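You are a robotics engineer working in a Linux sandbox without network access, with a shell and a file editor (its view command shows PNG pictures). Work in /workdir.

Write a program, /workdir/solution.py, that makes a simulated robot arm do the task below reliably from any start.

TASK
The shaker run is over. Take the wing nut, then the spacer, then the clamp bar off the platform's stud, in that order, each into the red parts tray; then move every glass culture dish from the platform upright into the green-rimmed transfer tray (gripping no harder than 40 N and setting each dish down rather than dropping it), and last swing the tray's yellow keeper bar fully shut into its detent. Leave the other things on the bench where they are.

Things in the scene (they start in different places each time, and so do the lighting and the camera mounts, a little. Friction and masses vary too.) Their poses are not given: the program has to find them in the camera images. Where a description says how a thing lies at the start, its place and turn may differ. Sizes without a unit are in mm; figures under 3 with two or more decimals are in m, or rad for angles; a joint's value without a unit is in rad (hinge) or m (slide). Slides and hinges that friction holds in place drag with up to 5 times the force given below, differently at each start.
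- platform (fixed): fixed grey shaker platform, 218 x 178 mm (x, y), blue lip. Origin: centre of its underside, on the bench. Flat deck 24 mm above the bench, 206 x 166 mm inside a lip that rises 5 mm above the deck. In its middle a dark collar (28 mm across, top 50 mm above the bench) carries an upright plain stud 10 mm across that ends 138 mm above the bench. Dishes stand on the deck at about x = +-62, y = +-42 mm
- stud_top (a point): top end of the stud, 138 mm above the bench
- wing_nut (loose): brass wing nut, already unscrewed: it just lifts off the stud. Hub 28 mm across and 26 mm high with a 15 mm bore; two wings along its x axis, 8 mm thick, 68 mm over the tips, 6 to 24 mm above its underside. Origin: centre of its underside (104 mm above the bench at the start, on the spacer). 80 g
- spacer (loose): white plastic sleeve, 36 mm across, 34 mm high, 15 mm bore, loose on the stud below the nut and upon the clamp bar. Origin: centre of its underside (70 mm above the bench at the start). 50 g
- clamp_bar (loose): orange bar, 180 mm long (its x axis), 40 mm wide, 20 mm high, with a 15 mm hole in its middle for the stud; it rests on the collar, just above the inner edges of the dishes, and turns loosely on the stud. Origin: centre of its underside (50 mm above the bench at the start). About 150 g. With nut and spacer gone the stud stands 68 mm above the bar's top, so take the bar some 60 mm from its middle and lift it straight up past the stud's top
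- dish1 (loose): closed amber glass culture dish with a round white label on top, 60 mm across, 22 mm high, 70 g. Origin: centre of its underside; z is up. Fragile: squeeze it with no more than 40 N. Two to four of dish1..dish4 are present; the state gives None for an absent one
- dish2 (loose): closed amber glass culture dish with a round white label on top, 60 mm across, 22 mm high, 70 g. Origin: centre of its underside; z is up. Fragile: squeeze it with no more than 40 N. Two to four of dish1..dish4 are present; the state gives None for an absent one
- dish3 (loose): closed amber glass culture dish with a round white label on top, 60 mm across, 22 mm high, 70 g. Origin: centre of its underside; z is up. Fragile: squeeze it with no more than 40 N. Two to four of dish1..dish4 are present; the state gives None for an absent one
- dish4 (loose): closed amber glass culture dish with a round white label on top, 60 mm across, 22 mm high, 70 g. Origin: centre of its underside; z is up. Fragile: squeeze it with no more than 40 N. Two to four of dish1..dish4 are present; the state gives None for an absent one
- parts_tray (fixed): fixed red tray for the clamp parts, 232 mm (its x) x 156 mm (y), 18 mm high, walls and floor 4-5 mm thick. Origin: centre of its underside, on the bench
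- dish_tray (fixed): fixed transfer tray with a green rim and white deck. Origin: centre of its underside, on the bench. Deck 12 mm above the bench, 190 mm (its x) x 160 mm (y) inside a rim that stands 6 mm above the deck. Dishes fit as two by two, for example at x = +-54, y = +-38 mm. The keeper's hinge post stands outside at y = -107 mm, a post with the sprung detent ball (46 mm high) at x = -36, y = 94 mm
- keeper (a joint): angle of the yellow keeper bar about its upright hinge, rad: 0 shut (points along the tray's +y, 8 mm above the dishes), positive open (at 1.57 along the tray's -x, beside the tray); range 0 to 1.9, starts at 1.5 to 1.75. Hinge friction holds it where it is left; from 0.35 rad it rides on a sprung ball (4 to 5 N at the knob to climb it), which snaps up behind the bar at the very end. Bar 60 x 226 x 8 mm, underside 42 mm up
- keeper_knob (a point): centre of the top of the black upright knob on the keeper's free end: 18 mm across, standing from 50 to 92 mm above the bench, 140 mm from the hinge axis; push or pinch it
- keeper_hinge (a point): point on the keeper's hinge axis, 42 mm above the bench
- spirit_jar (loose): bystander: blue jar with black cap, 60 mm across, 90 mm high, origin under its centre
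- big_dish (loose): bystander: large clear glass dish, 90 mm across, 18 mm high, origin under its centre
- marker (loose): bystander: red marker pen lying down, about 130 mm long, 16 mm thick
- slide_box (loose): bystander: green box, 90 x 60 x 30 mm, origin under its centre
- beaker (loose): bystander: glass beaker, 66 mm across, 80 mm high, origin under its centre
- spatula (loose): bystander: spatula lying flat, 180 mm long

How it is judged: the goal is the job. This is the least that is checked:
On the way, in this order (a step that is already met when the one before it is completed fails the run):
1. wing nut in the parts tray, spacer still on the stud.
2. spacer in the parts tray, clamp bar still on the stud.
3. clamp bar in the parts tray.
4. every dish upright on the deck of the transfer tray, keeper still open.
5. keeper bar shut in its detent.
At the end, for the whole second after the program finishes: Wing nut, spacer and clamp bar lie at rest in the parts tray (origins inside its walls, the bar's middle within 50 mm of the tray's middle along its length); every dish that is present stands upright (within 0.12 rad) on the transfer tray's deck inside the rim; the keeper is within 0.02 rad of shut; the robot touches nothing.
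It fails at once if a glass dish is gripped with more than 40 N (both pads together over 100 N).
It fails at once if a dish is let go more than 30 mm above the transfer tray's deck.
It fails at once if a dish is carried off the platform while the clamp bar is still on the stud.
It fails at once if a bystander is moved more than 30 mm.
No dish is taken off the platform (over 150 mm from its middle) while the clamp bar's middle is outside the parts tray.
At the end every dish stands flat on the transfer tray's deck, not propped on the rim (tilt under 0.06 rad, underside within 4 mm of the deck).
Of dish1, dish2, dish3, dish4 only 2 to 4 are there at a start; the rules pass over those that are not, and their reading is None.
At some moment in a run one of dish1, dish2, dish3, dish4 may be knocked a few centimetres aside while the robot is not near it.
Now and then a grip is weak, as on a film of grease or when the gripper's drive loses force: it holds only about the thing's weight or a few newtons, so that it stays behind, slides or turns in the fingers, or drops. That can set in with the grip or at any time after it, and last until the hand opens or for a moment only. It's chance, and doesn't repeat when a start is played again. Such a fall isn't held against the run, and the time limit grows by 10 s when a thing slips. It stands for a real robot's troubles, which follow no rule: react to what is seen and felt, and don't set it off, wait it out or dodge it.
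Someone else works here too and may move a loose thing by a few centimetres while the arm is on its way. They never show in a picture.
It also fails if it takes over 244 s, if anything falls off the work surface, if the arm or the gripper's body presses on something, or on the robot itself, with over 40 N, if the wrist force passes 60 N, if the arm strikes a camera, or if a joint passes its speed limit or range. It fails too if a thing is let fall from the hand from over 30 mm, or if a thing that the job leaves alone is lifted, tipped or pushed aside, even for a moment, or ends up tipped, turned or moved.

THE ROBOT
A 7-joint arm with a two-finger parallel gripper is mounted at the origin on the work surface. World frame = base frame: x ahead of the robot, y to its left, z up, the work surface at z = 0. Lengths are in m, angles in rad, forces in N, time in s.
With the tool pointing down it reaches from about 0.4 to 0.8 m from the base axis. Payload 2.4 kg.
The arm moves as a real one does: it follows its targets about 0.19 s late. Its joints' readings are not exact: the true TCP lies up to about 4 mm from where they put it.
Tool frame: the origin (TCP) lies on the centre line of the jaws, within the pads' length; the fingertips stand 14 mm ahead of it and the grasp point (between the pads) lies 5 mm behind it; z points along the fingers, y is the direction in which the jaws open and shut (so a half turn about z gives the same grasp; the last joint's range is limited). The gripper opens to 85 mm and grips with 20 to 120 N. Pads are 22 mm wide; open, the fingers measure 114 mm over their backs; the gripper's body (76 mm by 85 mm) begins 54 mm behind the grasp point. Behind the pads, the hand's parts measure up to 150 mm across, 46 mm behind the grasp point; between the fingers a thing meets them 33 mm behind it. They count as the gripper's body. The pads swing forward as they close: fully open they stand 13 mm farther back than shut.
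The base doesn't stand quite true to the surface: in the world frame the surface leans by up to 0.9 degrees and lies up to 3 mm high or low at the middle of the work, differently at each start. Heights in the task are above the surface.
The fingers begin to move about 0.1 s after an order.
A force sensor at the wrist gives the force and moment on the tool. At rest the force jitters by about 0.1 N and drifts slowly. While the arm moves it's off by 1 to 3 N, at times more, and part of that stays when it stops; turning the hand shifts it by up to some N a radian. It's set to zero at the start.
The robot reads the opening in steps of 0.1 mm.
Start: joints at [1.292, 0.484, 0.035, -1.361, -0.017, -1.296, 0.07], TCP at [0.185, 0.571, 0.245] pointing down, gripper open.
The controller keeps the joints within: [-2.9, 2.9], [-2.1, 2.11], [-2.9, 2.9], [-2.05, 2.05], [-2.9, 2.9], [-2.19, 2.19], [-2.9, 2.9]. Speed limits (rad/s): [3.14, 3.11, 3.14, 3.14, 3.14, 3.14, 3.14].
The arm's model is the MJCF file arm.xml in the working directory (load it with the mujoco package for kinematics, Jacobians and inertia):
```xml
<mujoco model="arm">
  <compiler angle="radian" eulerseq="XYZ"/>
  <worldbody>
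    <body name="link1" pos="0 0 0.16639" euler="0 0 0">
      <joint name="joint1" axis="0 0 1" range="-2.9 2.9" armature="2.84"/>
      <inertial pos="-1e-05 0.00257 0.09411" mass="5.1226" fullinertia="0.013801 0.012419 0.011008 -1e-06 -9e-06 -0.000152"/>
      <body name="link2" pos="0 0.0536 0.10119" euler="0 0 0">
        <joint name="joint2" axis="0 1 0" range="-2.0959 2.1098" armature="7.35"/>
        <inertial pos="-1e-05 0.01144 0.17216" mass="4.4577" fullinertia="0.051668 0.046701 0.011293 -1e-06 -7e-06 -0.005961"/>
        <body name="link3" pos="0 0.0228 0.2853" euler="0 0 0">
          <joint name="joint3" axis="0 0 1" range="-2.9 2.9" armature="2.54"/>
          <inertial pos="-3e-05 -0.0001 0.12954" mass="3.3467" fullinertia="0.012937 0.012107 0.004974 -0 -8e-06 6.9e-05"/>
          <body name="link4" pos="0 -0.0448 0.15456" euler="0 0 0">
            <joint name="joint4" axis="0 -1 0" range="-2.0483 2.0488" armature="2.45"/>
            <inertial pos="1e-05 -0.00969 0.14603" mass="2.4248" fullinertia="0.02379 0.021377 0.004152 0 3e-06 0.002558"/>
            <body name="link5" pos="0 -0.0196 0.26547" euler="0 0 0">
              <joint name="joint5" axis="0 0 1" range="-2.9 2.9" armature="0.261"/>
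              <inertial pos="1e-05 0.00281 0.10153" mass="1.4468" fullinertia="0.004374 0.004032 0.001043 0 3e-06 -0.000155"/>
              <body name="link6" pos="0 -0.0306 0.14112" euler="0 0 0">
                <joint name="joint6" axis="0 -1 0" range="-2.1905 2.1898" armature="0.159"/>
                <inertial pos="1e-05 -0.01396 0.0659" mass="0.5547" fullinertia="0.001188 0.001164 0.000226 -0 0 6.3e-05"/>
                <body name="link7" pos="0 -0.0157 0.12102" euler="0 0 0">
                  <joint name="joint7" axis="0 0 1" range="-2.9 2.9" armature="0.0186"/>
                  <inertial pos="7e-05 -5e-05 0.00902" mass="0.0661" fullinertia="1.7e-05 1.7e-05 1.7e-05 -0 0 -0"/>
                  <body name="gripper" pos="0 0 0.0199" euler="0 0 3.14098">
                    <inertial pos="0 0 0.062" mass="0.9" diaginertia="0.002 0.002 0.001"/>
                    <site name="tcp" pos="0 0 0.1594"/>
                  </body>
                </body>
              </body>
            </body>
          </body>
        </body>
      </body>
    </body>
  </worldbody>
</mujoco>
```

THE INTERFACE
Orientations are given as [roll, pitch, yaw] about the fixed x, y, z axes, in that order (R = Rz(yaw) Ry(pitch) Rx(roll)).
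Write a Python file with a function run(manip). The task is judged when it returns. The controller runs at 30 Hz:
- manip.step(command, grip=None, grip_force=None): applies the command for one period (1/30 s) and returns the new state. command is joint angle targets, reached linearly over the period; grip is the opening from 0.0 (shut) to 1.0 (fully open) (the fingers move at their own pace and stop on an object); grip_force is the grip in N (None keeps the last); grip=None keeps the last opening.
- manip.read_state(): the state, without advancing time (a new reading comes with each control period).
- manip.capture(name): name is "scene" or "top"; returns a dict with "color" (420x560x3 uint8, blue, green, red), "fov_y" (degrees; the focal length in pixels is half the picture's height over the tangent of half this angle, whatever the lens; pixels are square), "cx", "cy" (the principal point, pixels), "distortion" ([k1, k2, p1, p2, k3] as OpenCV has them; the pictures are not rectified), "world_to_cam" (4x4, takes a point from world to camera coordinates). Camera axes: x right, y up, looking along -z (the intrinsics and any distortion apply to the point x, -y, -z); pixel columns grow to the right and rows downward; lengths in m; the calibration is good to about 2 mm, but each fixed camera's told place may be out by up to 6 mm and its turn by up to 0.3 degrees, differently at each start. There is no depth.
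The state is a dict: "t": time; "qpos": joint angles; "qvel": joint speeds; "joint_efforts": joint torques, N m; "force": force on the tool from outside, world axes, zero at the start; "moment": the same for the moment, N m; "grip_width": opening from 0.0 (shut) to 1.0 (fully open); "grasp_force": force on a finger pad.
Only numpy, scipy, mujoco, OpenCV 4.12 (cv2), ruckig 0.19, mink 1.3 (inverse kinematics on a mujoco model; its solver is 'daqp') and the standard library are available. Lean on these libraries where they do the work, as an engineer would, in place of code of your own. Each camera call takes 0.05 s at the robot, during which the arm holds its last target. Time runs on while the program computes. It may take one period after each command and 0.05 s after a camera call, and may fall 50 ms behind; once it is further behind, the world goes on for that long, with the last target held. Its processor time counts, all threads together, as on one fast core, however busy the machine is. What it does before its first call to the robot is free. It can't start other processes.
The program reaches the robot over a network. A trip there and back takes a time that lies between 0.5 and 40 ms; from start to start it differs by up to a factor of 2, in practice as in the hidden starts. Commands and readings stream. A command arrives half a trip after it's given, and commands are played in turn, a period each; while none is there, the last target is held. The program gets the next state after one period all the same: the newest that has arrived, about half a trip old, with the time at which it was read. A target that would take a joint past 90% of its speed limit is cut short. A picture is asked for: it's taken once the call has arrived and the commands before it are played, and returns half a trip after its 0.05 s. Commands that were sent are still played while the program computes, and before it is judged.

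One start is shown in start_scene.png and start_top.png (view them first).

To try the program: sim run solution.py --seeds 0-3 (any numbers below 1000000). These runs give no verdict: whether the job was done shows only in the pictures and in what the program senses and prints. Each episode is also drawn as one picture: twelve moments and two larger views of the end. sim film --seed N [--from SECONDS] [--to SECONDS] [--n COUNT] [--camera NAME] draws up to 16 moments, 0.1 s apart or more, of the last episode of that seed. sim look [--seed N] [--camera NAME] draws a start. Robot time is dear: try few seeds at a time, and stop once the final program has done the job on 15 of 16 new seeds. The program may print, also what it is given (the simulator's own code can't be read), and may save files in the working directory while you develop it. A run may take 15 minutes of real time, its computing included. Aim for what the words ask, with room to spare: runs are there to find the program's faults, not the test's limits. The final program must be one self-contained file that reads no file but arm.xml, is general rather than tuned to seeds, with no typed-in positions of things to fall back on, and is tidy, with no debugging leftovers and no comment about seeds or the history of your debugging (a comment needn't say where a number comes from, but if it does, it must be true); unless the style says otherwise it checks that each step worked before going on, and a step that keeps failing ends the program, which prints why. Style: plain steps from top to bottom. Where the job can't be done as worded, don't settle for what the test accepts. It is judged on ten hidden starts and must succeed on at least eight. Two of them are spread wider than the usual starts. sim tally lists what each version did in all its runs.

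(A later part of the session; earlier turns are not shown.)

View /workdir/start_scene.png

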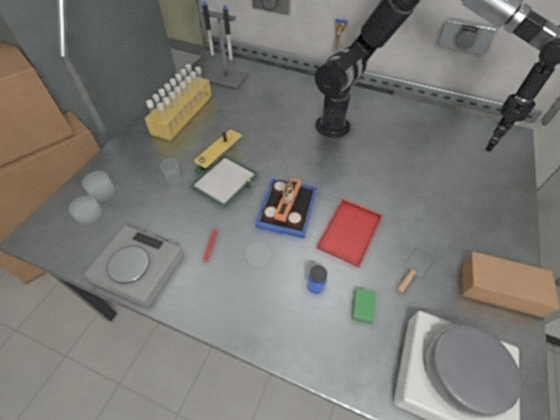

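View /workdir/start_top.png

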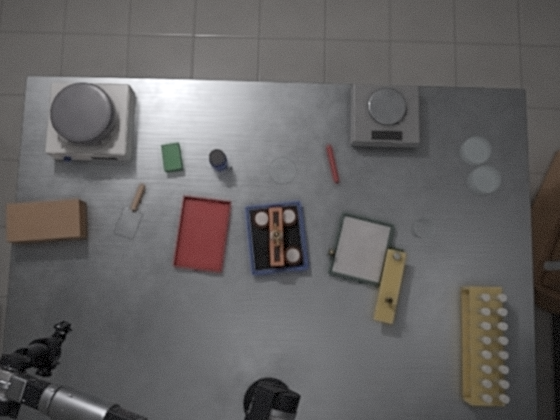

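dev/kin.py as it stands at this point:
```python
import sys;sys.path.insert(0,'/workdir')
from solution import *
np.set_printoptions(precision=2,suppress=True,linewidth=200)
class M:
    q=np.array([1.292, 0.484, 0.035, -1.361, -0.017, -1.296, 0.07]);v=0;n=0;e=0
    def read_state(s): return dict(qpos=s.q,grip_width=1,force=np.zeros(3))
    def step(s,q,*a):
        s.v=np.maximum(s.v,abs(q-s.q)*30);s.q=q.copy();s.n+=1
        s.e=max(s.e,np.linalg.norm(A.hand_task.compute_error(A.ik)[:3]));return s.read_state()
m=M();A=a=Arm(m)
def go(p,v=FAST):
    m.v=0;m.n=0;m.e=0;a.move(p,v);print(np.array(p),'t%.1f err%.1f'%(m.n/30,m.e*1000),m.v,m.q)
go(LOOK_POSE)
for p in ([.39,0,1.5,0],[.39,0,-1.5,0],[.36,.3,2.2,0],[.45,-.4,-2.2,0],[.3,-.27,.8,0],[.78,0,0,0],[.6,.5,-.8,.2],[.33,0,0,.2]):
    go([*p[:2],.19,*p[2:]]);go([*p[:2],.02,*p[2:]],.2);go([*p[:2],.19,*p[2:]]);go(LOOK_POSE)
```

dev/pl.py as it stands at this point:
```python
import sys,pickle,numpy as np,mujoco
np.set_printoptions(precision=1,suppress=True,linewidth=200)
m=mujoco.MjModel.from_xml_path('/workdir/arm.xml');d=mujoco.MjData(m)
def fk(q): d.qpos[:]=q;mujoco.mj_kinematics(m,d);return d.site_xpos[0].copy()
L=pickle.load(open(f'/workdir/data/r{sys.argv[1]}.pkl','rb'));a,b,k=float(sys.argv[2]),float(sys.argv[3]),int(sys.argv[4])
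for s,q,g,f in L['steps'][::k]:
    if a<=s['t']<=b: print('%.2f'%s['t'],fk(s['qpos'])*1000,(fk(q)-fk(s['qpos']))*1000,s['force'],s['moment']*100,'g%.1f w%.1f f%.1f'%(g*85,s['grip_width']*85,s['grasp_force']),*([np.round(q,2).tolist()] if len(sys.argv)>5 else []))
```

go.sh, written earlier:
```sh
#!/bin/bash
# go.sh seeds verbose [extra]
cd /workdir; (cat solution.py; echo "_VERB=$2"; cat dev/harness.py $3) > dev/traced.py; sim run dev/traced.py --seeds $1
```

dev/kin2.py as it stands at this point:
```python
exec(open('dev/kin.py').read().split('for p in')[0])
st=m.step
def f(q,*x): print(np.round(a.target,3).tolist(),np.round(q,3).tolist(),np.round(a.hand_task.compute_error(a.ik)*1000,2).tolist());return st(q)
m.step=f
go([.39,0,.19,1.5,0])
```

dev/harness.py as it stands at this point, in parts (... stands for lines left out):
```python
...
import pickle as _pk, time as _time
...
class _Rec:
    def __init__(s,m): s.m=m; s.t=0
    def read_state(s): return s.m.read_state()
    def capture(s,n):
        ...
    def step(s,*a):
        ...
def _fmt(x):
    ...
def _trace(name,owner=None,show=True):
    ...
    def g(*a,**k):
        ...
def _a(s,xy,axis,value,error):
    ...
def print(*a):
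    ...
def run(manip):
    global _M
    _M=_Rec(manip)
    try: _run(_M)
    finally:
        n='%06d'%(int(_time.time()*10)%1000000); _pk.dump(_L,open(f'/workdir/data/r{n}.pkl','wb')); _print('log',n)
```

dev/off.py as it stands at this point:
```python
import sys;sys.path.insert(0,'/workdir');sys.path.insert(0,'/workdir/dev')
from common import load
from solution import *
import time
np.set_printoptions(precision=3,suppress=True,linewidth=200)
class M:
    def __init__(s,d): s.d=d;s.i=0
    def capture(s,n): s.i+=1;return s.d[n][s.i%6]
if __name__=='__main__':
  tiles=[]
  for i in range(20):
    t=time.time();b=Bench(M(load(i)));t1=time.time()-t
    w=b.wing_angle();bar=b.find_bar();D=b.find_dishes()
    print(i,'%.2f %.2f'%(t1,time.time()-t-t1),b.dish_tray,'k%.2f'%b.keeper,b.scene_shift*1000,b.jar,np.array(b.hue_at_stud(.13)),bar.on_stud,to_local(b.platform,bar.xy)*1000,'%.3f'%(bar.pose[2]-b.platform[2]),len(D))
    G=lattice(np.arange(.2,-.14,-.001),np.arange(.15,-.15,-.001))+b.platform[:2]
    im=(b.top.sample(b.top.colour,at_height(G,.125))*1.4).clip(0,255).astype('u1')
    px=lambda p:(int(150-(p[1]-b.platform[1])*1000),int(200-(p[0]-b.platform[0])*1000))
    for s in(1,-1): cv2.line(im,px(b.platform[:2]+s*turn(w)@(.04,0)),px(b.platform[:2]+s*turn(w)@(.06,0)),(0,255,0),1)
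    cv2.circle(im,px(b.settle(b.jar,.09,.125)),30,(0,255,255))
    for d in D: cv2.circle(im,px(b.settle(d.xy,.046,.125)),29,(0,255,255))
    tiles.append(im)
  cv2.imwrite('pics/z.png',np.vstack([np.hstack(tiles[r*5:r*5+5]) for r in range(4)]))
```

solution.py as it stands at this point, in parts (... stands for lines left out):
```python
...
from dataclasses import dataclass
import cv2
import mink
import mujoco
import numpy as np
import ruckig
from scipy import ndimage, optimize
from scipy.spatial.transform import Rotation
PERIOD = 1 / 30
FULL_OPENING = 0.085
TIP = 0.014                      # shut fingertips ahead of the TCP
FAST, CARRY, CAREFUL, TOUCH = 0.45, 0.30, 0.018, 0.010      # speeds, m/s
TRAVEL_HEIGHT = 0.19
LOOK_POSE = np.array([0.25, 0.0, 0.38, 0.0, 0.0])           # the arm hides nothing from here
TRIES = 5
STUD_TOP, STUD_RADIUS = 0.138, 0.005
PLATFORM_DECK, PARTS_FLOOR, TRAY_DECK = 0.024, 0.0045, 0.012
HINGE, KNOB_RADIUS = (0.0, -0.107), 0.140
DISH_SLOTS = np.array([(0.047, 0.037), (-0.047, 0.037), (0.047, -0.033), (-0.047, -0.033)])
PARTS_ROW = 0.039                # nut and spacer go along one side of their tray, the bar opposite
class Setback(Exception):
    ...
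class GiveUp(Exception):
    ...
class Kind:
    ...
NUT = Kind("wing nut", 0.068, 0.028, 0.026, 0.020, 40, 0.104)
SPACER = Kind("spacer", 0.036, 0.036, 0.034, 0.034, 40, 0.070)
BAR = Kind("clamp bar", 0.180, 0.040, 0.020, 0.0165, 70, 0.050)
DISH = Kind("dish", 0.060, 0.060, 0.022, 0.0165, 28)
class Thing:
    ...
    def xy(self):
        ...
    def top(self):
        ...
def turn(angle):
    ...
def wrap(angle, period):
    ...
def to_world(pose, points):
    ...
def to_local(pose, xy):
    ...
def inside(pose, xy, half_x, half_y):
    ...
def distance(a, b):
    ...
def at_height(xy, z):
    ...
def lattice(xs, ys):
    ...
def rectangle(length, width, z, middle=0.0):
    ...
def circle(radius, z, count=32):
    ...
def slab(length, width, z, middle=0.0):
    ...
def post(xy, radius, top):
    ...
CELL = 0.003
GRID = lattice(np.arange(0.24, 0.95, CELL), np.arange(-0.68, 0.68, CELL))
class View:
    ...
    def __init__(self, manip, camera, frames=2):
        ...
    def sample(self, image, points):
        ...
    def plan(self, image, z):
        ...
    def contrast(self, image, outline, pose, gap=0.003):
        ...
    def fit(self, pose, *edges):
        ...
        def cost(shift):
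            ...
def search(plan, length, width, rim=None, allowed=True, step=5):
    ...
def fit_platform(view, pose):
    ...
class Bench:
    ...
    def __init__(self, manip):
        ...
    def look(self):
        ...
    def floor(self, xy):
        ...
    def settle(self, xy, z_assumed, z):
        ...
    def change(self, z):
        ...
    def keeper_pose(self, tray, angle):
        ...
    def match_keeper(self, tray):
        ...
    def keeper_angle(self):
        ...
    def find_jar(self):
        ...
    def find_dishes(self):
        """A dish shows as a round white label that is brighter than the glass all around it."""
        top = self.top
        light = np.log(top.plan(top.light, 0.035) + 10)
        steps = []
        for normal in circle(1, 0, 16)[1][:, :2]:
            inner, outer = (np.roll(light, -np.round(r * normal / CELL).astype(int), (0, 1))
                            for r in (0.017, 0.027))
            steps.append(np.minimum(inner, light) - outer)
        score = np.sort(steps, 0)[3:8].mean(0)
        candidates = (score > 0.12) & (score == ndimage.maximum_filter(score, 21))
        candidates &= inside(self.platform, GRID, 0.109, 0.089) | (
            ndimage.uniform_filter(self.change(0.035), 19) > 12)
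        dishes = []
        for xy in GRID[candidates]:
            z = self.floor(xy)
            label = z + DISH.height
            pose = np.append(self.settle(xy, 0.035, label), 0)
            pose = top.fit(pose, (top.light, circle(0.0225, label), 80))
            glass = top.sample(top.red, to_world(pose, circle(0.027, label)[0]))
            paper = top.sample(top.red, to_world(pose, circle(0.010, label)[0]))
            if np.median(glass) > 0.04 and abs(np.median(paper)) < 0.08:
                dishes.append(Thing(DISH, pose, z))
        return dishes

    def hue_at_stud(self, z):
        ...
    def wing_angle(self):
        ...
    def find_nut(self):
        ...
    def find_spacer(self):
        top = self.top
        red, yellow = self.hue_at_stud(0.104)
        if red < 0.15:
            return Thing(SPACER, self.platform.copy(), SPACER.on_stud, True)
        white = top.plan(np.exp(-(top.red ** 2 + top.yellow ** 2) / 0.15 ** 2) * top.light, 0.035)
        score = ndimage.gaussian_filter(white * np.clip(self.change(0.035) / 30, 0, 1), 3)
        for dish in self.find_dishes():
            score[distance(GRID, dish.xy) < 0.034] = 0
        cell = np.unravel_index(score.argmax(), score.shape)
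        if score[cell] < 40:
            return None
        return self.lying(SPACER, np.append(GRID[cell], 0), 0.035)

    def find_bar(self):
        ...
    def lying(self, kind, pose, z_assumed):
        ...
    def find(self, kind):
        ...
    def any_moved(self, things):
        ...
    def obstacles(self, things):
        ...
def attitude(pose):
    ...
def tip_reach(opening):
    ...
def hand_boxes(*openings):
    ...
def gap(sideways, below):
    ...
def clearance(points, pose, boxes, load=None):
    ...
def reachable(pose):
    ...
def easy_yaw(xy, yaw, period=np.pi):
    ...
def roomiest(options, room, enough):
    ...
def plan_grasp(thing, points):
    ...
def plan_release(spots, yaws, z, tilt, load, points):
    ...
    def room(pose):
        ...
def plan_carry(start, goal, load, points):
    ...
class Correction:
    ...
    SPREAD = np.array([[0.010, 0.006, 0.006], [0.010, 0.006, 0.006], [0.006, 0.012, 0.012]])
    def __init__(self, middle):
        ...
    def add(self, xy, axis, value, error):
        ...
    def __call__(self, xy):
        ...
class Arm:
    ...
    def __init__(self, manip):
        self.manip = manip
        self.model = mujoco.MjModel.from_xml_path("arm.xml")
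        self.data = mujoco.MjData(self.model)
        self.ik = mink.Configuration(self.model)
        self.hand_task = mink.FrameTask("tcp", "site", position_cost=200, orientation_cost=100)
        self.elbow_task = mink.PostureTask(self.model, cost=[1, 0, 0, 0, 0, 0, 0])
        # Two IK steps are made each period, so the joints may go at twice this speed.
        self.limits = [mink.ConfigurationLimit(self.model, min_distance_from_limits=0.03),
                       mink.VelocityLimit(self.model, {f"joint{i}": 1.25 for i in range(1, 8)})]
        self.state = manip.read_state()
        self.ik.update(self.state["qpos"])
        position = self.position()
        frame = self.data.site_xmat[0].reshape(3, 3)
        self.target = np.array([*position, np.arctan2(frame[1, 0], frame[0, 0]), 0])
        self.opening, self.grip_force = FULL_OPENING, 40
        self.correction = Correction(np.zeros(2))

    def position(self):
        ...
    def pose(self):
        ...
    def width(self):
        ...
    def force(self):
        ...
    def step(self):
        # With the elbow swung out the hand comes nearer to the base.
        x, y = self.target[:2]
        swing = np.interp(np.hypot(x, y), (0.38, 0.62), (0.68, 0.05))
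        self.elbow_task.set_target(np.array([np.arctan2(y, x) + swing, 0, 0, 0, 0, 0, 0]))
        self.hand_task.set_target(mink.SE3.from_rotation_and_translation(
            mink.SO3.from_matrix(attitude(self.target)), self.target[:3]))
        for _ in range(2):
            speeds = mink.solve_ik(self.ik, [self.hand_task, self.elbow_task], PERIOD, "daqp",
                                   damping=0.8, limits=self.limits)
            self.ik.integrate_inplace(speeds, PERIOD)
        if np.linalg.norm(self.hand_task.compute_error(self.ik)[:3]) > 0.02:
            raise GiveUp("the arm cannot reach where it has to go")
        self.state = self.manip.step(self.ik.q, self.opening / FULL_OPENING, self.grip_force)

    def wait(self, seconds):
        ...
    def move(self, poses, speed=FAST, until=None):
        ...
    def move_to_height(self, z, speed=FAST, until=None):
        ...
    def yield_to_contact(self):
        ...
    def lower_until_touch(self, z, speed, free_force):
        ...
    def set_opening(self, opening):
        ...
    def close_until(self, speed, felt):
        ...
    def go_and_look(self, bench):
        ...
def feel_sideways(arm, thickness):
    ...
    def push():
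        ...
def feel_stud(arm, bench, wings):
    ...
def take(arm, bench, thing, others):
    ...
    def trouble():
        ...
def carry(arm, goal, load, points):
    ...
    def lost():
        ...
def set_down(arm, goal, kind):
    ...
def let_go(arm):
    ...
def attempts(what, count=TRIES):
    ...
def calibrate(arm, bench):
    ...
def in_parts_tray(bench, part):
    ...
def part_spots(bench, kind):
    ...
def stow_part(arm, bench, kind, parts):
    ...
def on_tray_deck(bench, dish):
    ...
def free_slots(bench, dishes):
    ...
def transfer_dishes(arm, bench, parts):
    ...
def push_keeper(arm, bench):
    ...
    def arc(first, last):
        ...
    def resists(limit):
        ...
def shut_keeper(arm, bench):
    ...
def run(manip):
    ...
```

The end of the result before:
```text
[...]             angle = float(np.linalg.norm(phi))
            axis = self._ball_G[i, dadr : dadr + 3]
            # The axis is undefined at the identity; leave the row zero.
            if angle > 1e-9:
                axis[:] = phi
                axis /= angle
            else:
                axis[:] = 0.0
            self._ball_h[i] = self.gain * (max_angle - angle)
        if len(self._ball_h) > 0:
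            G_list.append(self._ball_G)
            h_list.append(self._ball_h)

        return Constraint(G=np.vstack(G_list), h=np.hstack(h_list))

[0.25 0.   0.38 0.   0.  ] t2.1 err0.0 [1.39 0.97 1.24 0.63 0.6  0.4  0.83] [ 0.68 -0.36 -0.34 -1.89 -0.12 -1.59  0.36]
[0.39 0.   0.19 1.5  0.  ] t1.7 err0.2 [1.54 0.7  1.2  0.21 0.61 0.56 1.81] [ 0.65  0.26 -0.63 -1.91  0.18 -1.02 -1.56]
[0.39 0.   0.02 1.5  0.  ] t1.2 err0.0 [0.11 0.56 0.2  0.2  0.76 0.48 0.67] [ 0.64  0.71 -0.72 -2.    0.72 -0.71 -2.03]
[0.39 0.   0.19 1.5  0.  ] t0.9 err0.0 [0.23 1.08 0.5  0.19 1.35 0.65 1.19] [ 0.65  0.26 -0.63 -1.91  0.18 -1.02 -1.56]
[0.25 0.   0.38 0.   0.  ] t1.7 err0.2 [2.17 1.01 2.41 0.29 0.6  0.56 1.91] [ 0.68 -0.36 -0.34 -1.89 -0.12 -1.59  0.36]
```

```bash
cd /workdir; cat > dev/kin2.py <<'E'
exec(open('dev/kin.py').read().split('for p in')[0])
np.set_printoptions(precision=4)
si=mink.solve_ik
def f(c,*x,**k):
    v=si(c,*x,**k)
    J=a.hand_task.compute_jacobian(c);J0=c.get_frame_jacobian('tcp','site')
    print(round(a.target[3],2),v/30,a.hand_task.compute_error(c)*1000,abs(J+J0).max().round(3));return v
mink.solve_ik=f
go([.39,0,.19,1.5,0])
E
python dev/kin2.py | sed -n '22,28p;56,68p'
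```

```text
0.15 [ 0.0032  0.0094 -0.0087 -0.0037  0.0005  0.0135 -0.037 ] [  3.0018   0.416    4.1128  -0.0001   0.0005 -32.4719] 0.016
0.15 [-0.0028  0.0003  0.0018 -0.0001  0.0007  0.0002 -0.0011] [ 0.0422 -0.0665 -0.0014  0.0705 -0.0292 -0.0204] 0.0
0.19 [ 0.0035  0.0108 -0.0097 -0.004   0.0008  0.0151 -0.0417] [  3.342    0.581    4.6035  -0.0002   0.0006 -36.3463] 0.018
0.19 [-0.0031  0.0003  0.0021 -0.0001  0.0008  0.0002 -0.0012] [ 0.0555 -0.0831 -0.0014  0.0924 -0.035  -0.0273] 0.0
0.23 [ 0.0139  0.0116 -0.0172 -0.0034 -0.0009  0.016  -0.0417] [  3.6167   0.7712   5.0186  -0.0003   0.0007 -39.6241] 0.02
0.23 [-0.0078  0.0006  0.0051 -0.0004  0.0018  0.0004 -0.0031] [ 0.0688 -0.0744  0.0095  0.1923 -0.0496 -0.0303] 0.0
0.27 [ 0.0226  0.0123 -0.0237 -0.0027 -0.002   0.0167 -0.0417] [  3.798    0.9727   5.3217  -0.0012   0.0039 -42.0298] 0.021
0.89 [ 0.0417  0.0184 -0.0393  0.0003  0.0056  0.0176 -0.0417] [  2.6749   3.1035   5.5836  -0.0619  -0.0353 -44.2832] 0.022
0.89 [-0.0417  0.0028  0.0284  0.0003  0.006  -0.0001 -0.0174] [-0.1488  1.7671  0.5122  3.5105  0.9308 -2.0336] 0.002
0.94 [ 0.0417  0.0187 -0.0391  0.0002  0.0065  0.0175 -0.0417] [  2.5375   3.2193   5.5853  -0.0609  -0.0537 -44.2833] 0.022
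0.94 [-0.0417  0.003   0.0281  0.0008  0.006  -0.0003 -0.018 ] [-0.2751  1.9714  0.5905  3.8159  1.2137 -2.2199] 0.002
0.98 [ 0.0417  0.0189 -0.0388  0.0002  0.0073  0.0173 -0.0417] [  2.3953   3.329    5.587   -0.058   -0.0725 -44.2836] 0.022
0.98 [-0.0417  0.0032  0.0277  0.0012  0.006  -0.0004 -0.0186] [-0.4234  2.1703  0.6756  4.1057  1.5349 -2.3994] 0.002
1.02 [-0.0417  0.0046  0.0416 -0.0101 -0.0013  0.0157 -0.0417] [  2.2484   3.4325   5.5887  -0.0534  -0.0912 -44.2841] 0.021
1.02 [-0.0096  0.0073 -0.0014  0.0047  0.0076 -0.     -0.0163] [-0.5486  2.1581  0.488   3.1021  1.4635 -2.3101] 0.002
1.07 [-0.0417  0.005   0.0417 -0.0095 -0.0013  0.0156 -0.0417] [  2.0817   3.5669   5.6078   0.0401  -0.0386 -44.2766] 0.021
1.07 [ 0.0101  0.0097 -0.0197  0.0068  0.009   0.0001 -0.0153] [-0.6724  1.894   0.4309  2.7254  1.6181 -2.2158] 0.002
1.11 [-0.0416  0.0053  0.0417 -0.009  -0.0014  0.0154 -0.0417] [  1.9209   3.6435   5.6522   0.2095   0.0438 -44.2649] 0.02
1.11 [ 0.0219  0.0114 -0.0307  0.0081  0.0103  0.0002 -0.015 ] [-0.7273  1.6658  0.396   2.4     1.6805 -2.119 ] 0.001
1.16 [-0.0415  0.0055  0.0417 -0.0085 -0.0016  0.0152 -0.0417] [  1.7623   3.7038   5.693    0.3534   0.1259 -44.2502] 0.02
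```

```bash
cd /workdir; python - <<'E'
s=open('solution.py').read()
s=s.replace("        # Two IK steps are made each period, so the joints may go at twice this speed.\n","").replace('": 1.25 for','": 2.5 for')
old=s[s.index("        for _ in range(2):\n            speeds"):s.index("        if np.linalg.norm(self.hand_task")]
s=s.replace(old,'''        speeds = mink.solve_ik(self.ik, [self.hand_task, self.elbow_task], PERIOD, "daqp",
                               damping=1.0, limits=self.limits)
        self.ik.integrate_inplace(speeds, PERIOD)
''')
open('solution.py','w').write(s)
E
python dev/kin.py | cut -c1-85 ; dev/go.sh 0 1
```

```text
[0.25 0.   0.38 0.   0.  ] t2.1 err0.3 [1.36 0.94 0.92 0.64 0.55 0.41 0.81] [ 0.68 -0
[0.39 0.   0.19 1.5  0.  ] t1.7 err0.2 [0.09 0.64 0.28 0.13 0.42 0.56 1.78] [ 0.65  0
[0.39 0.   0.02 1.5  0.  ] t1.2 err0.1 [0.14 0.53 0.21 0.21 0.73 0.49 0.64] [ 0.61  0
[0.39 0.   0.19 1.5  0.  ] t0.9 err0.3 [0.4  0.87 0.52 0.26 1.04 0.69 0.93] [ 0.68  0
[0.25 0.   0.38 0.   0.  ] t1.7 err0.2 [0.23 0.72 0.43 0.13 0.52 0.56 1.87] [ 0.68 -0
[ 0.39  0.    0.19 -1.5   0.  ] t1.7 err0.1 [0.06 0.67 0.29 0.13 0.46 0.56 1.06] [ 0.
[ 0.39  0.    0.02 -1.5   0.  ] t1.2 err0.1 [0.14 0.53 0.21 0.21 0.73 0.49 0.64] [ 0.
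[ 0.39  0.    0.19 -1.5   0.  ] t0.9 err0.3 [0.4  0.87 0.52 0.26 1.04 0.69 0.93] [ 0.
[0.25 0.   0.38 0.   0.  ] t1.7 err0.1 [0.15 0.68 0.31 0.13 0.48 0.56 1.05] [ 0.68 -0
[0.36 0.3  0.19 2.2  0.  ] t2.2 err0.1 [0.6  0.61 0.27 0.22 0.38 0.4  1.41] [ 1.14  0
[0.36 0.3  0.02 2.2  0.  ] t1.2 err0.1 [0.07 0.39 0.11 0.21 0.36 0.45 0.3 ] [ 1.12  0
[0.36 0.3  0.19 2.2  0.  ] t0.9 err0.2 [0.17 0.65 0.2  0.27 0.58 0.75 0.48] [ 1.15  0
[0.25 0.   0.38 0.   0.  ] t2.2 err0.2 [0.61 0.64 0.38 0.21 0.43 0.4  1.45] [ 0.68 -0
[ 0.45 -0.4   0.19 -2.2   0.  ] t2.4 err0.1 [0.78 0.74 0.6  0.44 0.45 0.42 1.14] [-0.
[ 0.45 -0.4   0.02 -2.2   0.  ] t1.2 err0.0 [0.12 0.28 0.19 0.23 0.11 0.42 0.08] [-0.
[ 0.45 -0.4   0.19 -2.2   0.  ] t0.9 err0.1 [0.01 0.47 0.02 0.32 0.05 0.73 0.04] [-0.
[0.25 0.   0.38 0.   0.  ] t2.4 err0.2 [0.95 0.7  0.65 0.43 0.39 0.41 1.16] [ 0.68 -0
[ 0.3  -0.27  0.19  0.8   0.  ] t1.5 err0.5 [0.97 0.98 0.36 0.26 0.63 0.73 2.21] [-0.
[ 0.3  -0.27  0.02  0.8   0.  ] t1.2 err0.1 [0.13 0.49 0.2  0.21 0.6  0.48 0.53] [-0.
[ 0.3  -0.27  0.19  0.8   0.  ] t0.9 err0.3 [0.35 0.82 0.43 0.26 0.96 0.7  0.84] [-0.
[0.25 0.   0.38 0.   0.  ] t1.5 err0.5 [0.93 1.08 0.68 0.28 0.74 0.71 2.27] [ 0.68 -0
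[0.78 0.   0.19 0.   0.  ] t1.8 err0.5 [0.94 1.43 1.22 1.54 0.77 0.62 0.95] [ 0.04  1
[0.78 0.   0.02 0.   0.  ] t1.2 err0.0 [0.03 0.19 0.1  0.34 0.08 0.42 0.03] [ 0.05  1
[0.78 0.   0.19 0.   0.  ] t0.9 err0.1 [0.02 0.29 0.05 0.5  0.05 0.69 0.02] [ 0.04  1
[0.25 0.   0.38 0.   0.  ] t1.8 err0.6 [1.27 1.41 1.12 1.6  0.74 0.63 1.01] [ 0.68 -0
[ 0.6   0.5   0.19 -0.8   0.2 ] t2.1 err0.3 [0.79 1.25 0.99 1.48 0.83 0.44 1.01] [ 0.
[ 0.6   0.5   0.02 -0.8   0.2 ] t1.2 err0.0 [0.06 0.2  0.16 0.34 0.14 0.39 0.15] [ 0.
[ 0.6   0.5   0.19 -0.8   0.2 ] t0.9 err0.1 [0.06 0.28 0.06 0.52 0.05 0.66 0.2 ] [ 0.
[0.25 0.   0.38 0.   0.  ] t2.1 err0.4 [0.91 1.28 0.81 1.53 0.86 0.46 0.81] [ 0.68 -0
[0.33 0.   0.19 0.   0.2 ] t1.0 err0.3 [0.12 1.3  0.57 0.21 0.66 0.83 0.87] [ 0.67  0
[0.33 0.   0.02 0.   0.2 ] t1.2 err0.1 [0.11 0.64 0.18 0.2  0.73 0.49 0.64] [ 0.65  0
[0.33 0.   0.19 0.   0.2 ] t0.9 err0.3 [0.35 0.91 0.49 0.26 0.9  0.71 0.83] [ 0.7   0
[0.25 0.   0.38 0.   0.  ] t1.0 err0.4 [0.18 1.42 0.84 0.2  0.81 0.84 1.01] [ 0.68 -0
seed 0: ran (56.27 s, 0.68 s of it while the program computed)
  peaks (forces smoothed over 0.04 s; joint_speed as a share of its limit): {'wrist_N': 11.78, 'joint_speed': 0.46}; upsets: ['dish1 knocked at 44.3 s']
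  printed:
    2.4-2.4 keeper_angle 1.5217
    7.1-10.2 feel_sideways [0.0001 0.0002]
    15.3-17.6 feel_sideways [ 0.0021 -0.0009]
    20.0-21.5 feel_sideways [0.0005 0.0009]
       corr axis0 -6.1 pred 0.0
       corr axis1 -0.9 pred 0.0
       corr axis2 5.6 pred 0.0
    21.9-21.9 find wing nut[0.5099 0.2457 2.7227] z0.104 True
    21.9-21.9 plan_grasp [[ 0.5099  0.2457  0.124  -0.4189  0.    ], 0.0480, 0]
    21.9-27.4 take [wing nut, 0]
    27.4-27.4 plan_release [0.5957 0.053  0.0245 0.0648 0.    ]
    27.4-27.4 plan_carry route z=0.170
       corr axis2 3.5 pred 5.5
    28.9-33.2 set_down -0.0021
    36.5-36.5 find wing nut[0.5909 0.049  0.    ] z0.0045 False
    36.5-36.5 find spacer[ 0.5099  0.2457 -0.0824] z0.07 True
    36.5-36.5 plan_grasp [[0.5099 0.2457 0.104  0.     0.    ], 0.0560, 0]
    36.5-43.5 take [spacer, 0]
    43.5-43.5 plan_release [0.7148 0.0707 0.0385 0.0648 0.    ]
    43.5-43.5 plan_carry route z=0.184
       corr axis2 3.8 pred 4.1
    45.1-49.3 set_down -0.0003
    52.8-52.8 find None
    @52.8 the spacer is not in the picture
    52.8-52.8 find None
    @52.8 the spacer is not in the picture
    52.8-52.8 find None
    @52.8 the spacer is not in the picture
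    52.8-52.8 find None
    @52.8 the spacer is not in the picture
    52.8-52.8 find None
    @52.8 the spacer is not in the picture
    @52.8 stopped: could not get the spacer into the parts tray in 6 tries
    log 227644
seed 0 drawn, picture: /workdir/pics/film_25_0.png
1 run
```

```bash
cd /workdir; cat > dev/replay.py <<'E'
import sys;sys.path.insert(0,'/workdir')
import pickle
from solution import *
np.set_printoptions(precision=3,suppress=True,linewidth=200)
class R:
    def __init__(s,n):
        s.L=pickle.load(open(f'/workdir/data/r{n}.pkl','rb'));s.shots=s.L['shots'];s.i=0
        s.looks=[i for i in range(len(s.shots)-3) if [x[1] for x in s.shots[i:i+4]]==['top','top','scene','scene']]
    def capture(s,n):
        x=s.shots[s.i];assert x[1]==n;s.i+=1;return x[2]
def looks(n):
    r=R(n);b=Bench(r)
    for i in r.looks:
        r.i=i;b.look();yield r.shots[i][0],b
def pic(b,z=.03,res=.002,cam='top',x=(.8,.3),y=(.5,-.5)):
    v=getattr(b,cam);G=lattice(np.arange(*x,-res),np.arange(*y,-res))
    return (v.sample(v.colour,at_height(G,z))*1.3).clip(0,255).astype('u1')
if __name__=='__main__':
    T=[]
    for t,b in looks(sys.argv[1]):
        im=pic(b,res=.0017,y=(.45,-.45));cv2.putText(im,'%.1f'%t,(5,15),0,.5,(0,255,255));T.append(im)
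    while len(T)%3: T.append(0*T[0])
    cv2.imwrite('/workdir/pics/z.png',np.vstack([np.hstack(T[i:i+3]) for i in range(0,len(T),3)]))
E
python dev/replay.py 227644; python dev/pl.py 227644 8.8 10 2;python dev/pl.py 227644 16 17.2 2; python dev/pl.py 227644 30.5 34 3
```

View /workdir/pics/z.png

```text
8.85 [501.1 244.6 127. ] [ 0. -0.  0.] [ 1.4 -2.1  0. ] [-6.7 -5.5 -2.8] g44.2 w47.7 f0.0
8.92 [501.1 244.6 127. ] [ 0.  -0.1  0. ] [ 1.3 -2.1  0.1] [-6.1 -4.8 -1.8] g42.5 w46.0 f0.0
8.98 [501.1 244.6 127. ] [ 0. -0.  0.] [ 1.3 -2.2  0.2] [-7.4 -5.3 -2.3] g40.9 w44.3 f0.0
9.05 [501.1 244.6 127. ] [ 0. -0.  0.] [ 1.4 -2.2  0.1] [-6.7 -5.  -2.5] g39.2 w42.7 f0.0
9.12 [501.1 244.6 127. ] [ 0. -0.  0.] [ 1.4 -2.2  0. ] [-6.6 -5.  -2.7] g37.5 w41.0 f0.0
9.18 [501.1 244.6 127. ] [ 0. -0.  0.] [ 1.3 -2.1  0.2] [-7.3 -4.7 -2.7] g35.9 w39.3 f0.0
9.25 [501.1 244.6 127. ] [ 0.  -0.1  0. ] [ 1.3 -2.1  0.2] [-6.3 -4.5 -2. ] g34.2 w37.8 f0.0
9.32 [501.1 244.6 127. ] [ 0. -0. -0.] [ 1.4 -2.1  0. ] [-7.  -4.8 -2.3] g32.5 w36.1 f0.0
9.38 [501.1 244.6 127. ] [ 0.  -0.1  0. ] [ 1.5 -2.   0.1] [-6.4 -5.3 -2.5] g30.9 w34.4 f0.0
9.45 [501.1 244.6 127. ] [ 0. -0.  0.] [ 1.4 -2.1  0.1] [-7.8 -5.3 -2.4] g29.2 w32.7 f0.0
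9.52 [501.1 244.6 127. ] [ 0. -0.  0.] [ 1.3 -2.2  0.1] [-6.9 -4.7 -2.3] g27.5 w31.1 f0.0
9.58 [501.1 244.7 127. ] [ 0.  -0.1  0. ] [ 1.5 -2.1  0.1] [-6.8 -5.3 -2.3] g25.9 w29.4 f0.0
9.65 [501.1 244.7 127. ] [ 0.  -0.1  0. ] [ 1.4 -2.4  0.3] [-5.7 -5.  -2.7] g24.2 w27.7 f0.1
9.72 [501.2 244.7 127.1] [-0.  -0.1 -0.1] [ 1.2 -2.   2.5] [-2.8 -3.5 -2.3] g22.5 w26.4 f17.0
9.78 [501.2 244.7 127.1] [-0.  -0.1 -0.1] [ 0.9 -2.   4.8] [ 1.4 -2.1 -2.7] g75.0 w26.2 f19.7
9.85 [501.2 244.7 127.1] [-0.  -0.1 -0.1] [ 1.2 -1.9  4.7] [ 0.7 -1.9 -2.7] g75.0 w26.2 f19.7
9.92 [501.1 244.7 127. ] [ 0.  -0.1  0. ] [ 1.3 -2.2  0.4] [-7.7 -5.  -2.2] g75.0 w33.3 f0.0
9.98 [501.1 244.7 126.9] [ 0.  -0.1  0.1] [ 1.2 -2.1  0.2] [-8.2 -5.  -2.5] g75.0 w43.1 f0.0
16.05 [501.2 244.8 151.7] [-0.  -0.  -0.1] [ 0.1 -0.   0. ] [ 0.  -1.6  0.5] g39.0 w42.5 f0.0
16.12 [501.2 244.8 151.7] [-0. -0. -0.] [0.3 0.1 0.1] [-0.1 -0.5  0.1] g37.3 w40.8 f0.0
16.18 [501.2 244.8 151.7] [-0. -0. -0.] [ 0.1 -0.   0.1] [-0.1 -1.1 -0.1] g35.6 w39.1 f0.0
16.25 [501.2 244.8 151.6] [-0. -0. -0.] [0.3 0.  0. ] [ 0.2 -1.2  0.4] g34.0 w37.4 f0.0
16.32 [501.2 244.8 151.6] [-0. -0. -0.] [0.1 0.1 0.1] [ 0.7 -0.4 -0.1] g32.3 w35.8 f0.0
16.38 [501.2 244.8 151.6] [-0.  0. -0.] [0.1 0.  0.2] [-0.1 -0.5  0.1] g30.6 w34.1 f0.0
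16.45 [501.2 244.8 151.6] [ 0.  0. -0.] [0.1 0.1 0.1] [-0.1 -0.5 -0.3] g29.0 w32.4 f0.0
16.52 [501.2 244.8 151.6] [ 0.  0. -0.] [0.1 0.2 0.3] [-0.2 -0.6 -0.3] g27.3 w30.8 f0.0
16.58 [501.2 244.8 151.6] [ 0.  0. -0.] [0.2 0.1 0.2] [ 0.1 -0.9 -0.2] g25.6 w29.1 f0.0
16.65 [501.2 244.8 151.6] [ 0.  0. -0.] [0.2 0.1 0.2] [ 0.  -1.5 -0.1] g24.0 w27.4 f0.0
16.72 [501.2 244.8 151.6] [-0.  0. -0.] [0.2 0.2 0.3] [ 0.8 -1.2 -0.4] g22.3 w25.7 f0.0
16.78 [501.2 244.8 151.6] [ 0.  0. -0.] [0.1 0.  0.2] [ 0.3 -1.2 -0.2] g20.6 w24.2 f0.0
16.85 [501.2 244.8 151.6] [0. 0. 0.] [0.2 0.2 0.2] [ 0.5 -0.7 -0.3] g19.0 w22.5 f0.0
16.92 [501.2 244.8 151.6] [-0.  0. -0.] [0.2 0.1 0.2] [ 0.6 -0.5 -0.3] g17.3 w20.8 f0.0
16.98 [501.2 244.8 151.6] [ 0.  0. -0.] [0.4 0.1 0.3] [ 0.3 -1.3  0.1] g15.6 w19.1 f0.0
17.05 [501.2 244.8 151.6] [-0.  0. -0.] [ 0.2 -0.1  0.1] [-0.1 -0.3 -0. ] g14.0 w17.5 f0.0
17.12 [501.2 244.8 151.6] [ 0.  0. -0.] [0.2 0.1 0.2] [ 0.  -1.  -0.5] g12.3 w15.8 f0.0
17.18 [501.5 244.7 151.7] [-0.3  0.1 -0. ] [ 2.4 -1.5  0.1] [-34.6 -43.5  -0.9] g10.6 w14.1 f1.3
30.52 [589.9  51.8  56.8] [-0.3  0.2 -3.7] [ 1.5 -1.4 -0.2] [-4.1 -5.7 -0.8] g0.0 w25.7 f39.3
30.62 [589.7  51.8  55.3] [-0.2  0.2 -4. ] [ 1.  -1.4 -0.6] [-4.2 -5.9 -1.3] g0.0 w25.7 f39.3
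30.72 [589.6  52.   53.4] [-0.1  0.1 -3.9] [ 0.7 -0.9 -0.7] [-3.3 -4.7 -1.7] g0.0 w25.7 f39.3
30.82 [589.5  52.   51.6] [ 0.  -0.  -3.9] [ 1.4 -1.4 -0.3] [-4.3 -4.9 -1.2] g0.0 w25.7 f39.3
30.92 [589.5  52.1  49.8] [ 0.  -0.  -3.9] [ 1.5 -1.5 -0.4] [-3.8 -4.9 -2. ] g0.0 w25.7 f39.3
31.02 [589.5  52.1  48. ] [ 0.  -0.  -3.9] [ 1.2 -1.1 -0.5] [-4.5 -5.1 -1.5] g0.0 w25.7 f39.3
31.12 [589.5  52.1  46.2] [ 0.  -0.  -3.9] [ 1.3 -1.5 -0.6] [-3.8 -5.7 -1.2] g0.0 w25.7 f39.3
31.22 [589.5  52.1  44.4] [ 0.  -0.  -3.9] [ 1.8 -1.2 -0.2] [-3.7 -5.9 -2.3] g0.0 w25.7 f39.3
31.32 [589.5  52.1  42.7] [ 0. -0. -4.] [ 1.8 -1.2 -0.6] [-4.2 -5.9 -1.8] g0.0 w25.7 f39.3
31.42 [589.5  52.1  40.9] [-0.  -0.  -2.8] [ 1.4 -1.6 -0.4] [-3.9 -5.1 -1.9] g0.0 w25.7 f39.3
31.52 [589.5  52.1  39.2] [ 0.1 -0.  -1.2] [ 1.1 -1.3 -0.2] [-4.2 -4.8 -2. ] g0.0 w25.7 f39.3
31.62 [589.4  52.1  38.3] [ 0.1 -0.1 -0.3] [ 1.3 -1.3 -0.4] [-4.1 -4.6 -1.9] g0.0 w25.7 f39.3
31.72 [589.5  52.1  38.1] [ 0.  -0.1 -0.7] [ 1.4 -1.  -0.5] [-3.1 -5.4 -1.8] g0.0 w25.7 f39.3
31.82 [589.6  51.9  38.1] [-0.1  0.2 -1.7] [ 1.7 -1.1 -0.3] [-3.6 -5.1 -2.1] g0.0 w25.7 f39.3
31.92 [589.8  51.9  37.6] [-0.2  0.2 -2.2] [ 1.3 -1.1 -0.5] [-3.2 -6.7 -1.8] g0.0 w25.7 f39.3
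32.02 [589.6  51.8  36.6] [-0.   0.2 -2.2] [ 1.3 -1.1 -0.1] [-2.7 -5.5 -1.7] g0.0 w25.7 f39.3
32.12 [589.5  51.8  35.6] [ 0.   0.2 -2.2] [ 1.3 -1.  -0.3] [-4.3 -5.5 -1.2] g0.0 w25.7 f39.3
32.22 [589.5  51.9  34.6] [ 0.   0.1 -2.2] [ 1.5 -1.3 -0.5] [-3.6 -4.8 -0.8] g0.0 w25.7 f39.3
32.32 [589.5  52.   33.6] [ 0.   0.1 -2.2] [ 1.7 -1.6 -0.9] [-3.4 -5.5 -2.3] g0.0 w25.7 f39.3
32.42 [589.5  52.   32.6] [ 0.   0.1 -2.2] [ 1.2 -1.2 -0.2] [-3.7 -5.2 -1.6] g0.0 w25.7 f39.3
32.52 [589.5  52.   31.6] [ 0.   0.1 -2.2] [ 1.4 -1.1 -0.5] [-3.9 -5.4 -1.6] g0.0 w25.7 f39.3
32.62 [589.5  52.   30.6] [ 0.   0.1 -2.2] [ 1.5 -1.4 -0.3] [-4.5 -4.9 -1. ] g0.0 w25.7 f39.3
32.72 [589.5  52.   29.6] [ 0.   0.1 -2.2] [ 1.7 -1.2 -0.1] [-4.1 -4.7 -1.2] g0.0 w25.7 f39.3
32.82 [589.5  52.   28.6] [ 0.   0.1 -2.2] [ 1.5 -1.4 -0.1] [-3.2 -5.5 -0.8] g0.0 w25.7 f39.3
32.92 [589.5  52.   27.9] [0.  0.  0.1] [-1.4 -1.1 11.4] [ 6.3 39.5  0.4] g0.0 w25.7 f40.7
33.02 [589.5  52.   27.9] [0.  0.  0.1] [-1.6 -0.9 11.4] [ 7.7 40.9 -0.4] g0.0 w25.7 f40.7
33.12 [589.5  52.   27.9] [0.  0.  0.1] [-1.4 -0.8 11.5] [ 8.6 41.1 -1. ] g0.0 w25.7 f40.7
33.22 [589.5  52.   27.9] [0.  0.  0.1] [-1.4 -0.8 11.6] [ 9.  41.5 -1.2] g39.7 w25.7 f40.7
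33.32 [589.5  52.   27.9] [0.  0.  0.1] [-1.5 -1.1 11.6] [ 8.7 40.7 -1.7] g39.7 w25.7 f40.7
33.42 [589.4  52.1  27.7] [ 0.1 -0.1  0.3] [ 1.1 -1.3  0.1] [-3.  -3.  -1.4] g39.7 w37.6 f0.0
33.52 [589.4  52.   27.7] [ 0.1 -0.1  0.7] [ 1.4 -1.3  0.4] [-4.7 -5.6 -1.4] g39.7 w39.7 f0.0
33.62 [589.4  52.   27.7] [ 0.1 -0.1  6. ] [ 1.4 -1.2  0.2] [-3.4 -5.  -1.2] g39.7 w39.7 f0.0
33.72 [589.2  52.1  28. ] [ 0.3 -0.1 15.5] [ 1.6 -1.1 -0.2] [-3.1 -6.3 -1.8] g39.7 w39.7 f0.0
33.82 [587.8  52.1  31.9] [ 1.7 -0.2 19.4] [ 3.  -1.6  0.3] [-4.6 -4.5 -1.4] g39.7 w39.7 f0.0
33.92 [588.3  52.3  40.6] [ 1.2 -0.3 12.4] [ 2.2 -1.4  1.3] [-4.5 -4.6 -1.9] g39.7 w39.7 f0.0
```

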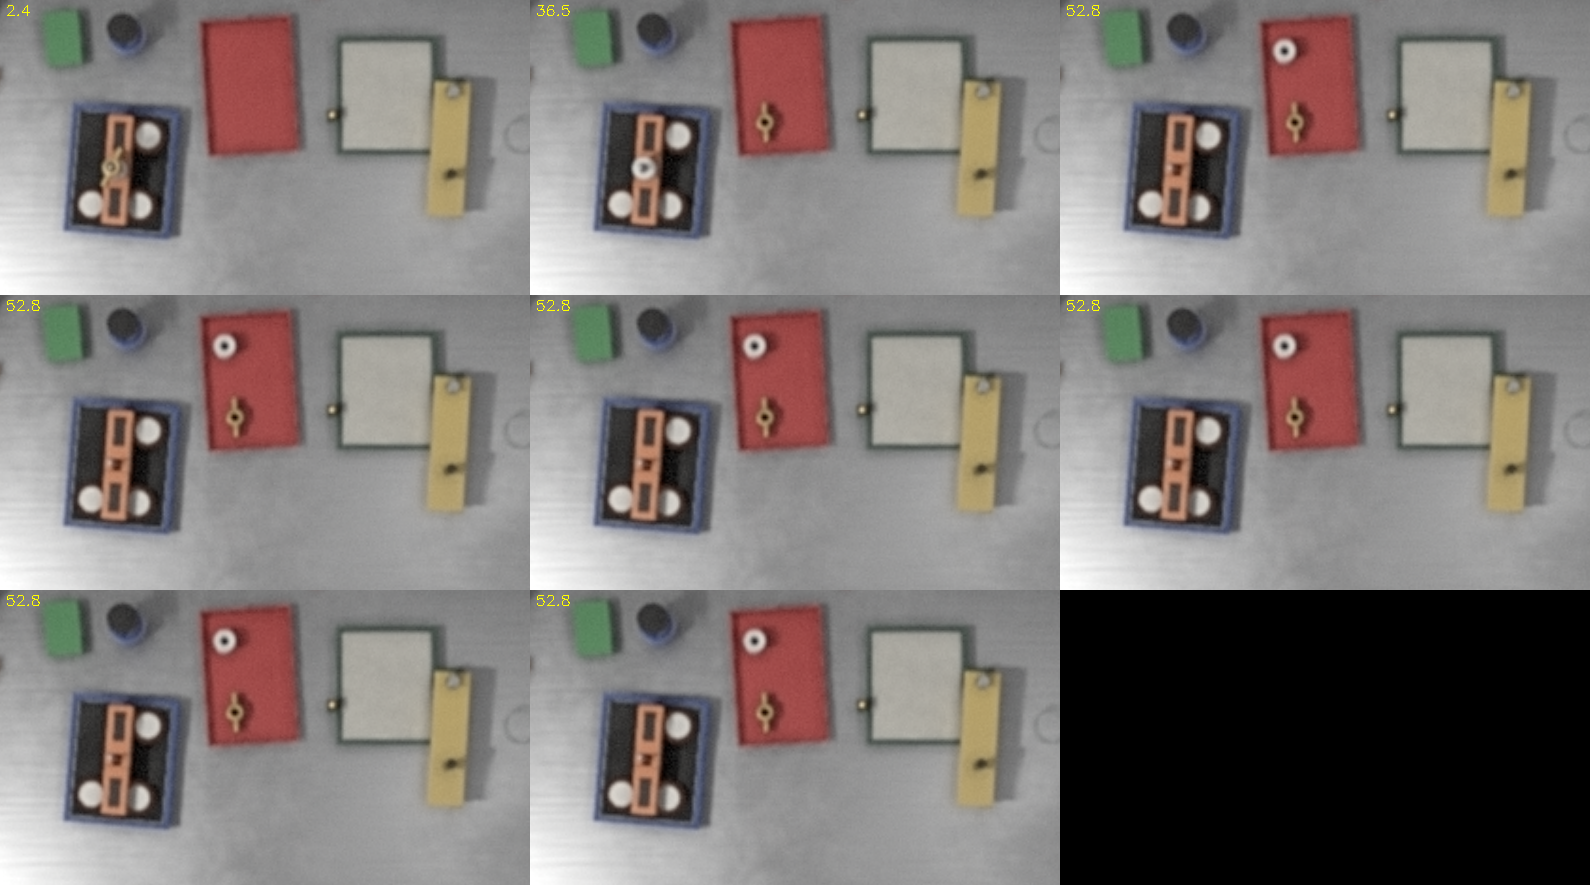

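```bash
cd /workdir; python - <<'E'
s=open('solution.py').read()
old=s[s.index("        white = top.plan(np.exp("):s.index("        for dish in self.find_dishes():\n            score[")]
s=s.replace(old,'''        white = top.plan(top.colour.min(-1), 0.035)
        score = ndimage.gaussian_filter(white * np.clip(self.change(0.035) / 15 - 0.5, 0, 1), 3.5)
''')
s=s.replace('''            if np.median(glass) > 0.04 and abs(np.median(paper)) < 0.08:
''','''            middle, edge = (top.sample(top.light, to_world(pose, circle(r, label)[0]))
                            for r in (0.010, 0.0195))
            full_size = np.median(edge / middle) > 0.75      # the spacer is white too, but smaller
            if full_size and np.median(glass) > 0.04 and abs(np.median(paper)) < 0.08:
''')
open('solution.py','w').write(s)
E
python - <<'E'
import sys;sys.path.insert(0,'/workdir/dev')
from replay import *
for t,b in looks('227644'):
    top=b.top
    white = top.plan(top.colour.min(-1), 0.035)
    score = ndimage.gaussian_filter(white * np.clip(b.change(0.035) / 15 - 0.5, 0, 1), 3.5)
    print(t,b.find_spacer(),np.sort(score[score==ndimage.maximum_filter(score,15)])[::-1][:4],np.array(b.hue_at_stud(.104)),np.array(b.hue_at_stud(.13)),len(b.find_dishes()))
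E
dev/go.sh 0 1
```

```text
2.3833 Thing(kind=Kind(name='spacer', length=0.036, width=0.036, height=0.034, grip_height=0.034, force=40, on_stud=0.07), pose=array([ 0.51 ,  0.246, -0.082]), z=0.07, on_stud=True) [0. 0. 0. 0.] [0.147 0.18 ] [0.143 0.19 ] 2
36.4833 Thing(kind=Kind(name='spacer', length=0.036, width=0.036, height=0.034, grip_height=0.034, force=40, on_stud=0.07), pose=array([ 0.51 ,  0.246, -0.082]), z=0.07, on_stud=True) [105.147  67.973  51.167   8.958] [0.035 0.033] [0.032 0.031] 2
52.8167 Thing(kind=Kind(name='spacer', length=0.036, width=0.036, height=0.034, grip_height=0.034, force=40, on_stud=0.07), pose=array([0.713, 0.067, 0.   ]), z=0.0045, on_stud=False) [105.832  70.191  57.178  51.331] [0.358 0.176] [0.338 0.166] 2
52.8167 Thing(kind=Kind(name='spacer', length=0.036, width=0.036, height=0.034, grip_height=0.034, force=40, on_stud=0.07), pose=array([0.713, 0.067, 0.   ]), z=0.0045, on_stud=False) [105.656  70.757  57.562  51.07 ] [0.358 0.176] [0.337 0.167] 2
52.8167 Thing(kind=Kind(name='spacer', length=0.036, width=0.036, height=0.034, grip_height=0.034, force=40, on_stud=0.07), pose=array([0.713, 0.067, 0.   ]), z=0.0045, on_stud=False) [105.653  70.546  57.277  51.211] [0.362 0.173] [0.34  0.165] 2
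52.8167 Thing(kind=Kind(name='spacer', length=0.036, width=0.036, height=0.034, grip_height=0.034, force=40, on_stud=0.07), pose=array([0.713, 0.067, 0.   ]), z=0.0045, on_stud=False) [105.814  70.418  57.725  50.919] [0.358 0.174] [0.34  0.164] 2
52.8167 Thing(kind=Kind(name='spacer', length=0.036, width=0.036, height=0.034, grip_height=0.034, force=40, on_stud=0.07), pose=array([0.713, 0.067, 0.   ]), z=0.0045, on_stud=False) [105.675  71.276  56.989  51.259] [0.363 0.175] [0.337 0.165] 3
52.8167 Thing(kind=Kind(name='spacer', length=0.036, width=0.036, height=0.034, grip_height=0.034, force=40, on_stud=0.07), pose=array([0.713, 0.067, 0.   ]), z=0.0045, on_stud=False) [105.671  69.819  57.292  51.115] [0.363 0.175] [0.34  0.164] 2
seed 0: ran (140.43 s, 1.48 s of it while the program computed)
  peaks (forces smoothed over 0.04 s; joint_speed as a share of its limit): {'wrist_N': 27.42, 'joint_speed': 0.6}; upsets: ['dish1 knocked at 44.3 s']
  printed:
    2.4-2.4 keeper_angle 1.5217
    7.1-10.2 feel_sideways [0.0001 0.0002]
    15.3-17.6 feel_sideways [ 0.0021 -0.0009]
    20.0-21.5 feel_sideways [0.0004 0.0008]
       corr axis0 -6.1 pred 0.0
       corr axis1 -0.9 pred 0.0
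       corr axis2 5.6 pred 0.0
    21.9-21.9 find wing nut[0.5099 0.2457 2.7227] z0.104 True
    21.9-21.9 plan_grasp [[ 0.5099  0.2457  0.124  -0.4189  0.    ], 0.0480, 0]
    21.9-27.3 take [wing nut, 0]
    27.3-27.3 plan_release [0.5957 0.053  0.0245 0.0648 0.    ]
    27.3-27.3 plan_carry route z=0.170
       corr axis2 3.5 pred 5.5
    28.8-33.2 set_down -0.0021
    36.5-36.5 find wing nut[0.5909 0.049  0.    ] z0.0045 False
    36.5-36.5 find spacer[ 0.5099  0.2457 -0.0824] z0.07 True
    36.5-36.5 plan_grasp [[0.5099 0.2457 0.104  0.     0.    ], 0.0560, 0]
    36.5-43.5 take [spacer, 0]
    43.5-43.5 plan_release [0.7148 0.0707 0.0385 0.0648 0.    ]
    43.5-43.5 plan_carry route z=0.184
       corr axis2 3.8 pred 4.1
    45.1-49.3 set_down -0.0003
    52.8-52.8 find spacer[0.7133 0.0668 0.    ] z0.0045 False
    52.8-52.8 find clamp bar[ 0.509   0.2454 -0.0686] z0.05 True
    52.8-52.8 plan_grasp [[ 0.4522  0.2493  0.0665 -0.0686  0.    ], 0.0600, 0.0570]
    52.8-60.5 take [clamp bar, 0.0570]
    60.5-60.5 plan_release [ 0.6102 -0.0012  0.021   0.0648  0.    ]
    60.5-60.5 plan_carry route z=0.166
       corr axis2 3.5 pred 3.8
    62.2-66.4 set_down -0.0003
    69.7-69.7 find clamp bar[0.6654 0.0019 0.0829] z0.0045 False
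    69.7-69.7 plan_grasp [[0.568  0.1975 0.0405 0.     0.    ], 0.0800, 0]
    69.7-76.5 take [dish, 0]
    76.5-76.5 plan_release [ 0.6881 -0.1702  0.0285  1.5623  0.    ]
    76.5-76.5 plan_carry route z=0.075
       corr axis2 2.8 pred 2.5
    79.2-82.7 set_down 0.0003
       corr axis0 -1.6 pred -6.1
       corr axis1 -0.2 pred -0.9
    86.7-86.7 plan_grasp [[0.4468 0.2156 0.0405 0.6545 0.    ], 0.0800, 0]
    86.7-93.3 take [dish, 0]
    93.3-93.3 plan_release [ 0.5941 -0.1694  0.0285  1.5623  0.    ]
    93.3-93.3 plan_carry route z=0.075
       corr axis2 3.0 pred 2.9
    95.6-99.1 set_down 0.0000
       corr axis0 -1.5 pred -2.9
       corr axis1 -1.3 pred -0.4
    103.0-103.0 plan_grasp [[0.453  0.2924 0.0405 0.     0.    ], 0.0800, 0]
    103.0-109.6 take [dish, 0]
    109.6-109.6 plan_release [ 0.6875 -0.2402  0.0285  1.5623  0.    ]
    109.6-109.6 plan_carry route z=0.075
       corr axis2 2.3 pred 2.3
    112.8-116.3 set_down -0.0000
       corr axis0 -1.2 pred -1.5
       corr axis1 0.1 pred -0.7
    120.3-120.3 keeper_angle 1.5189
    120.3-135.7 push_keeper None
    138.7-138.7 keeper_angle 0.0050
    @138.7 done
    log 229223
seed 0 drawn, picture: /workdir/pics/film_26_0.png
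1 run
```

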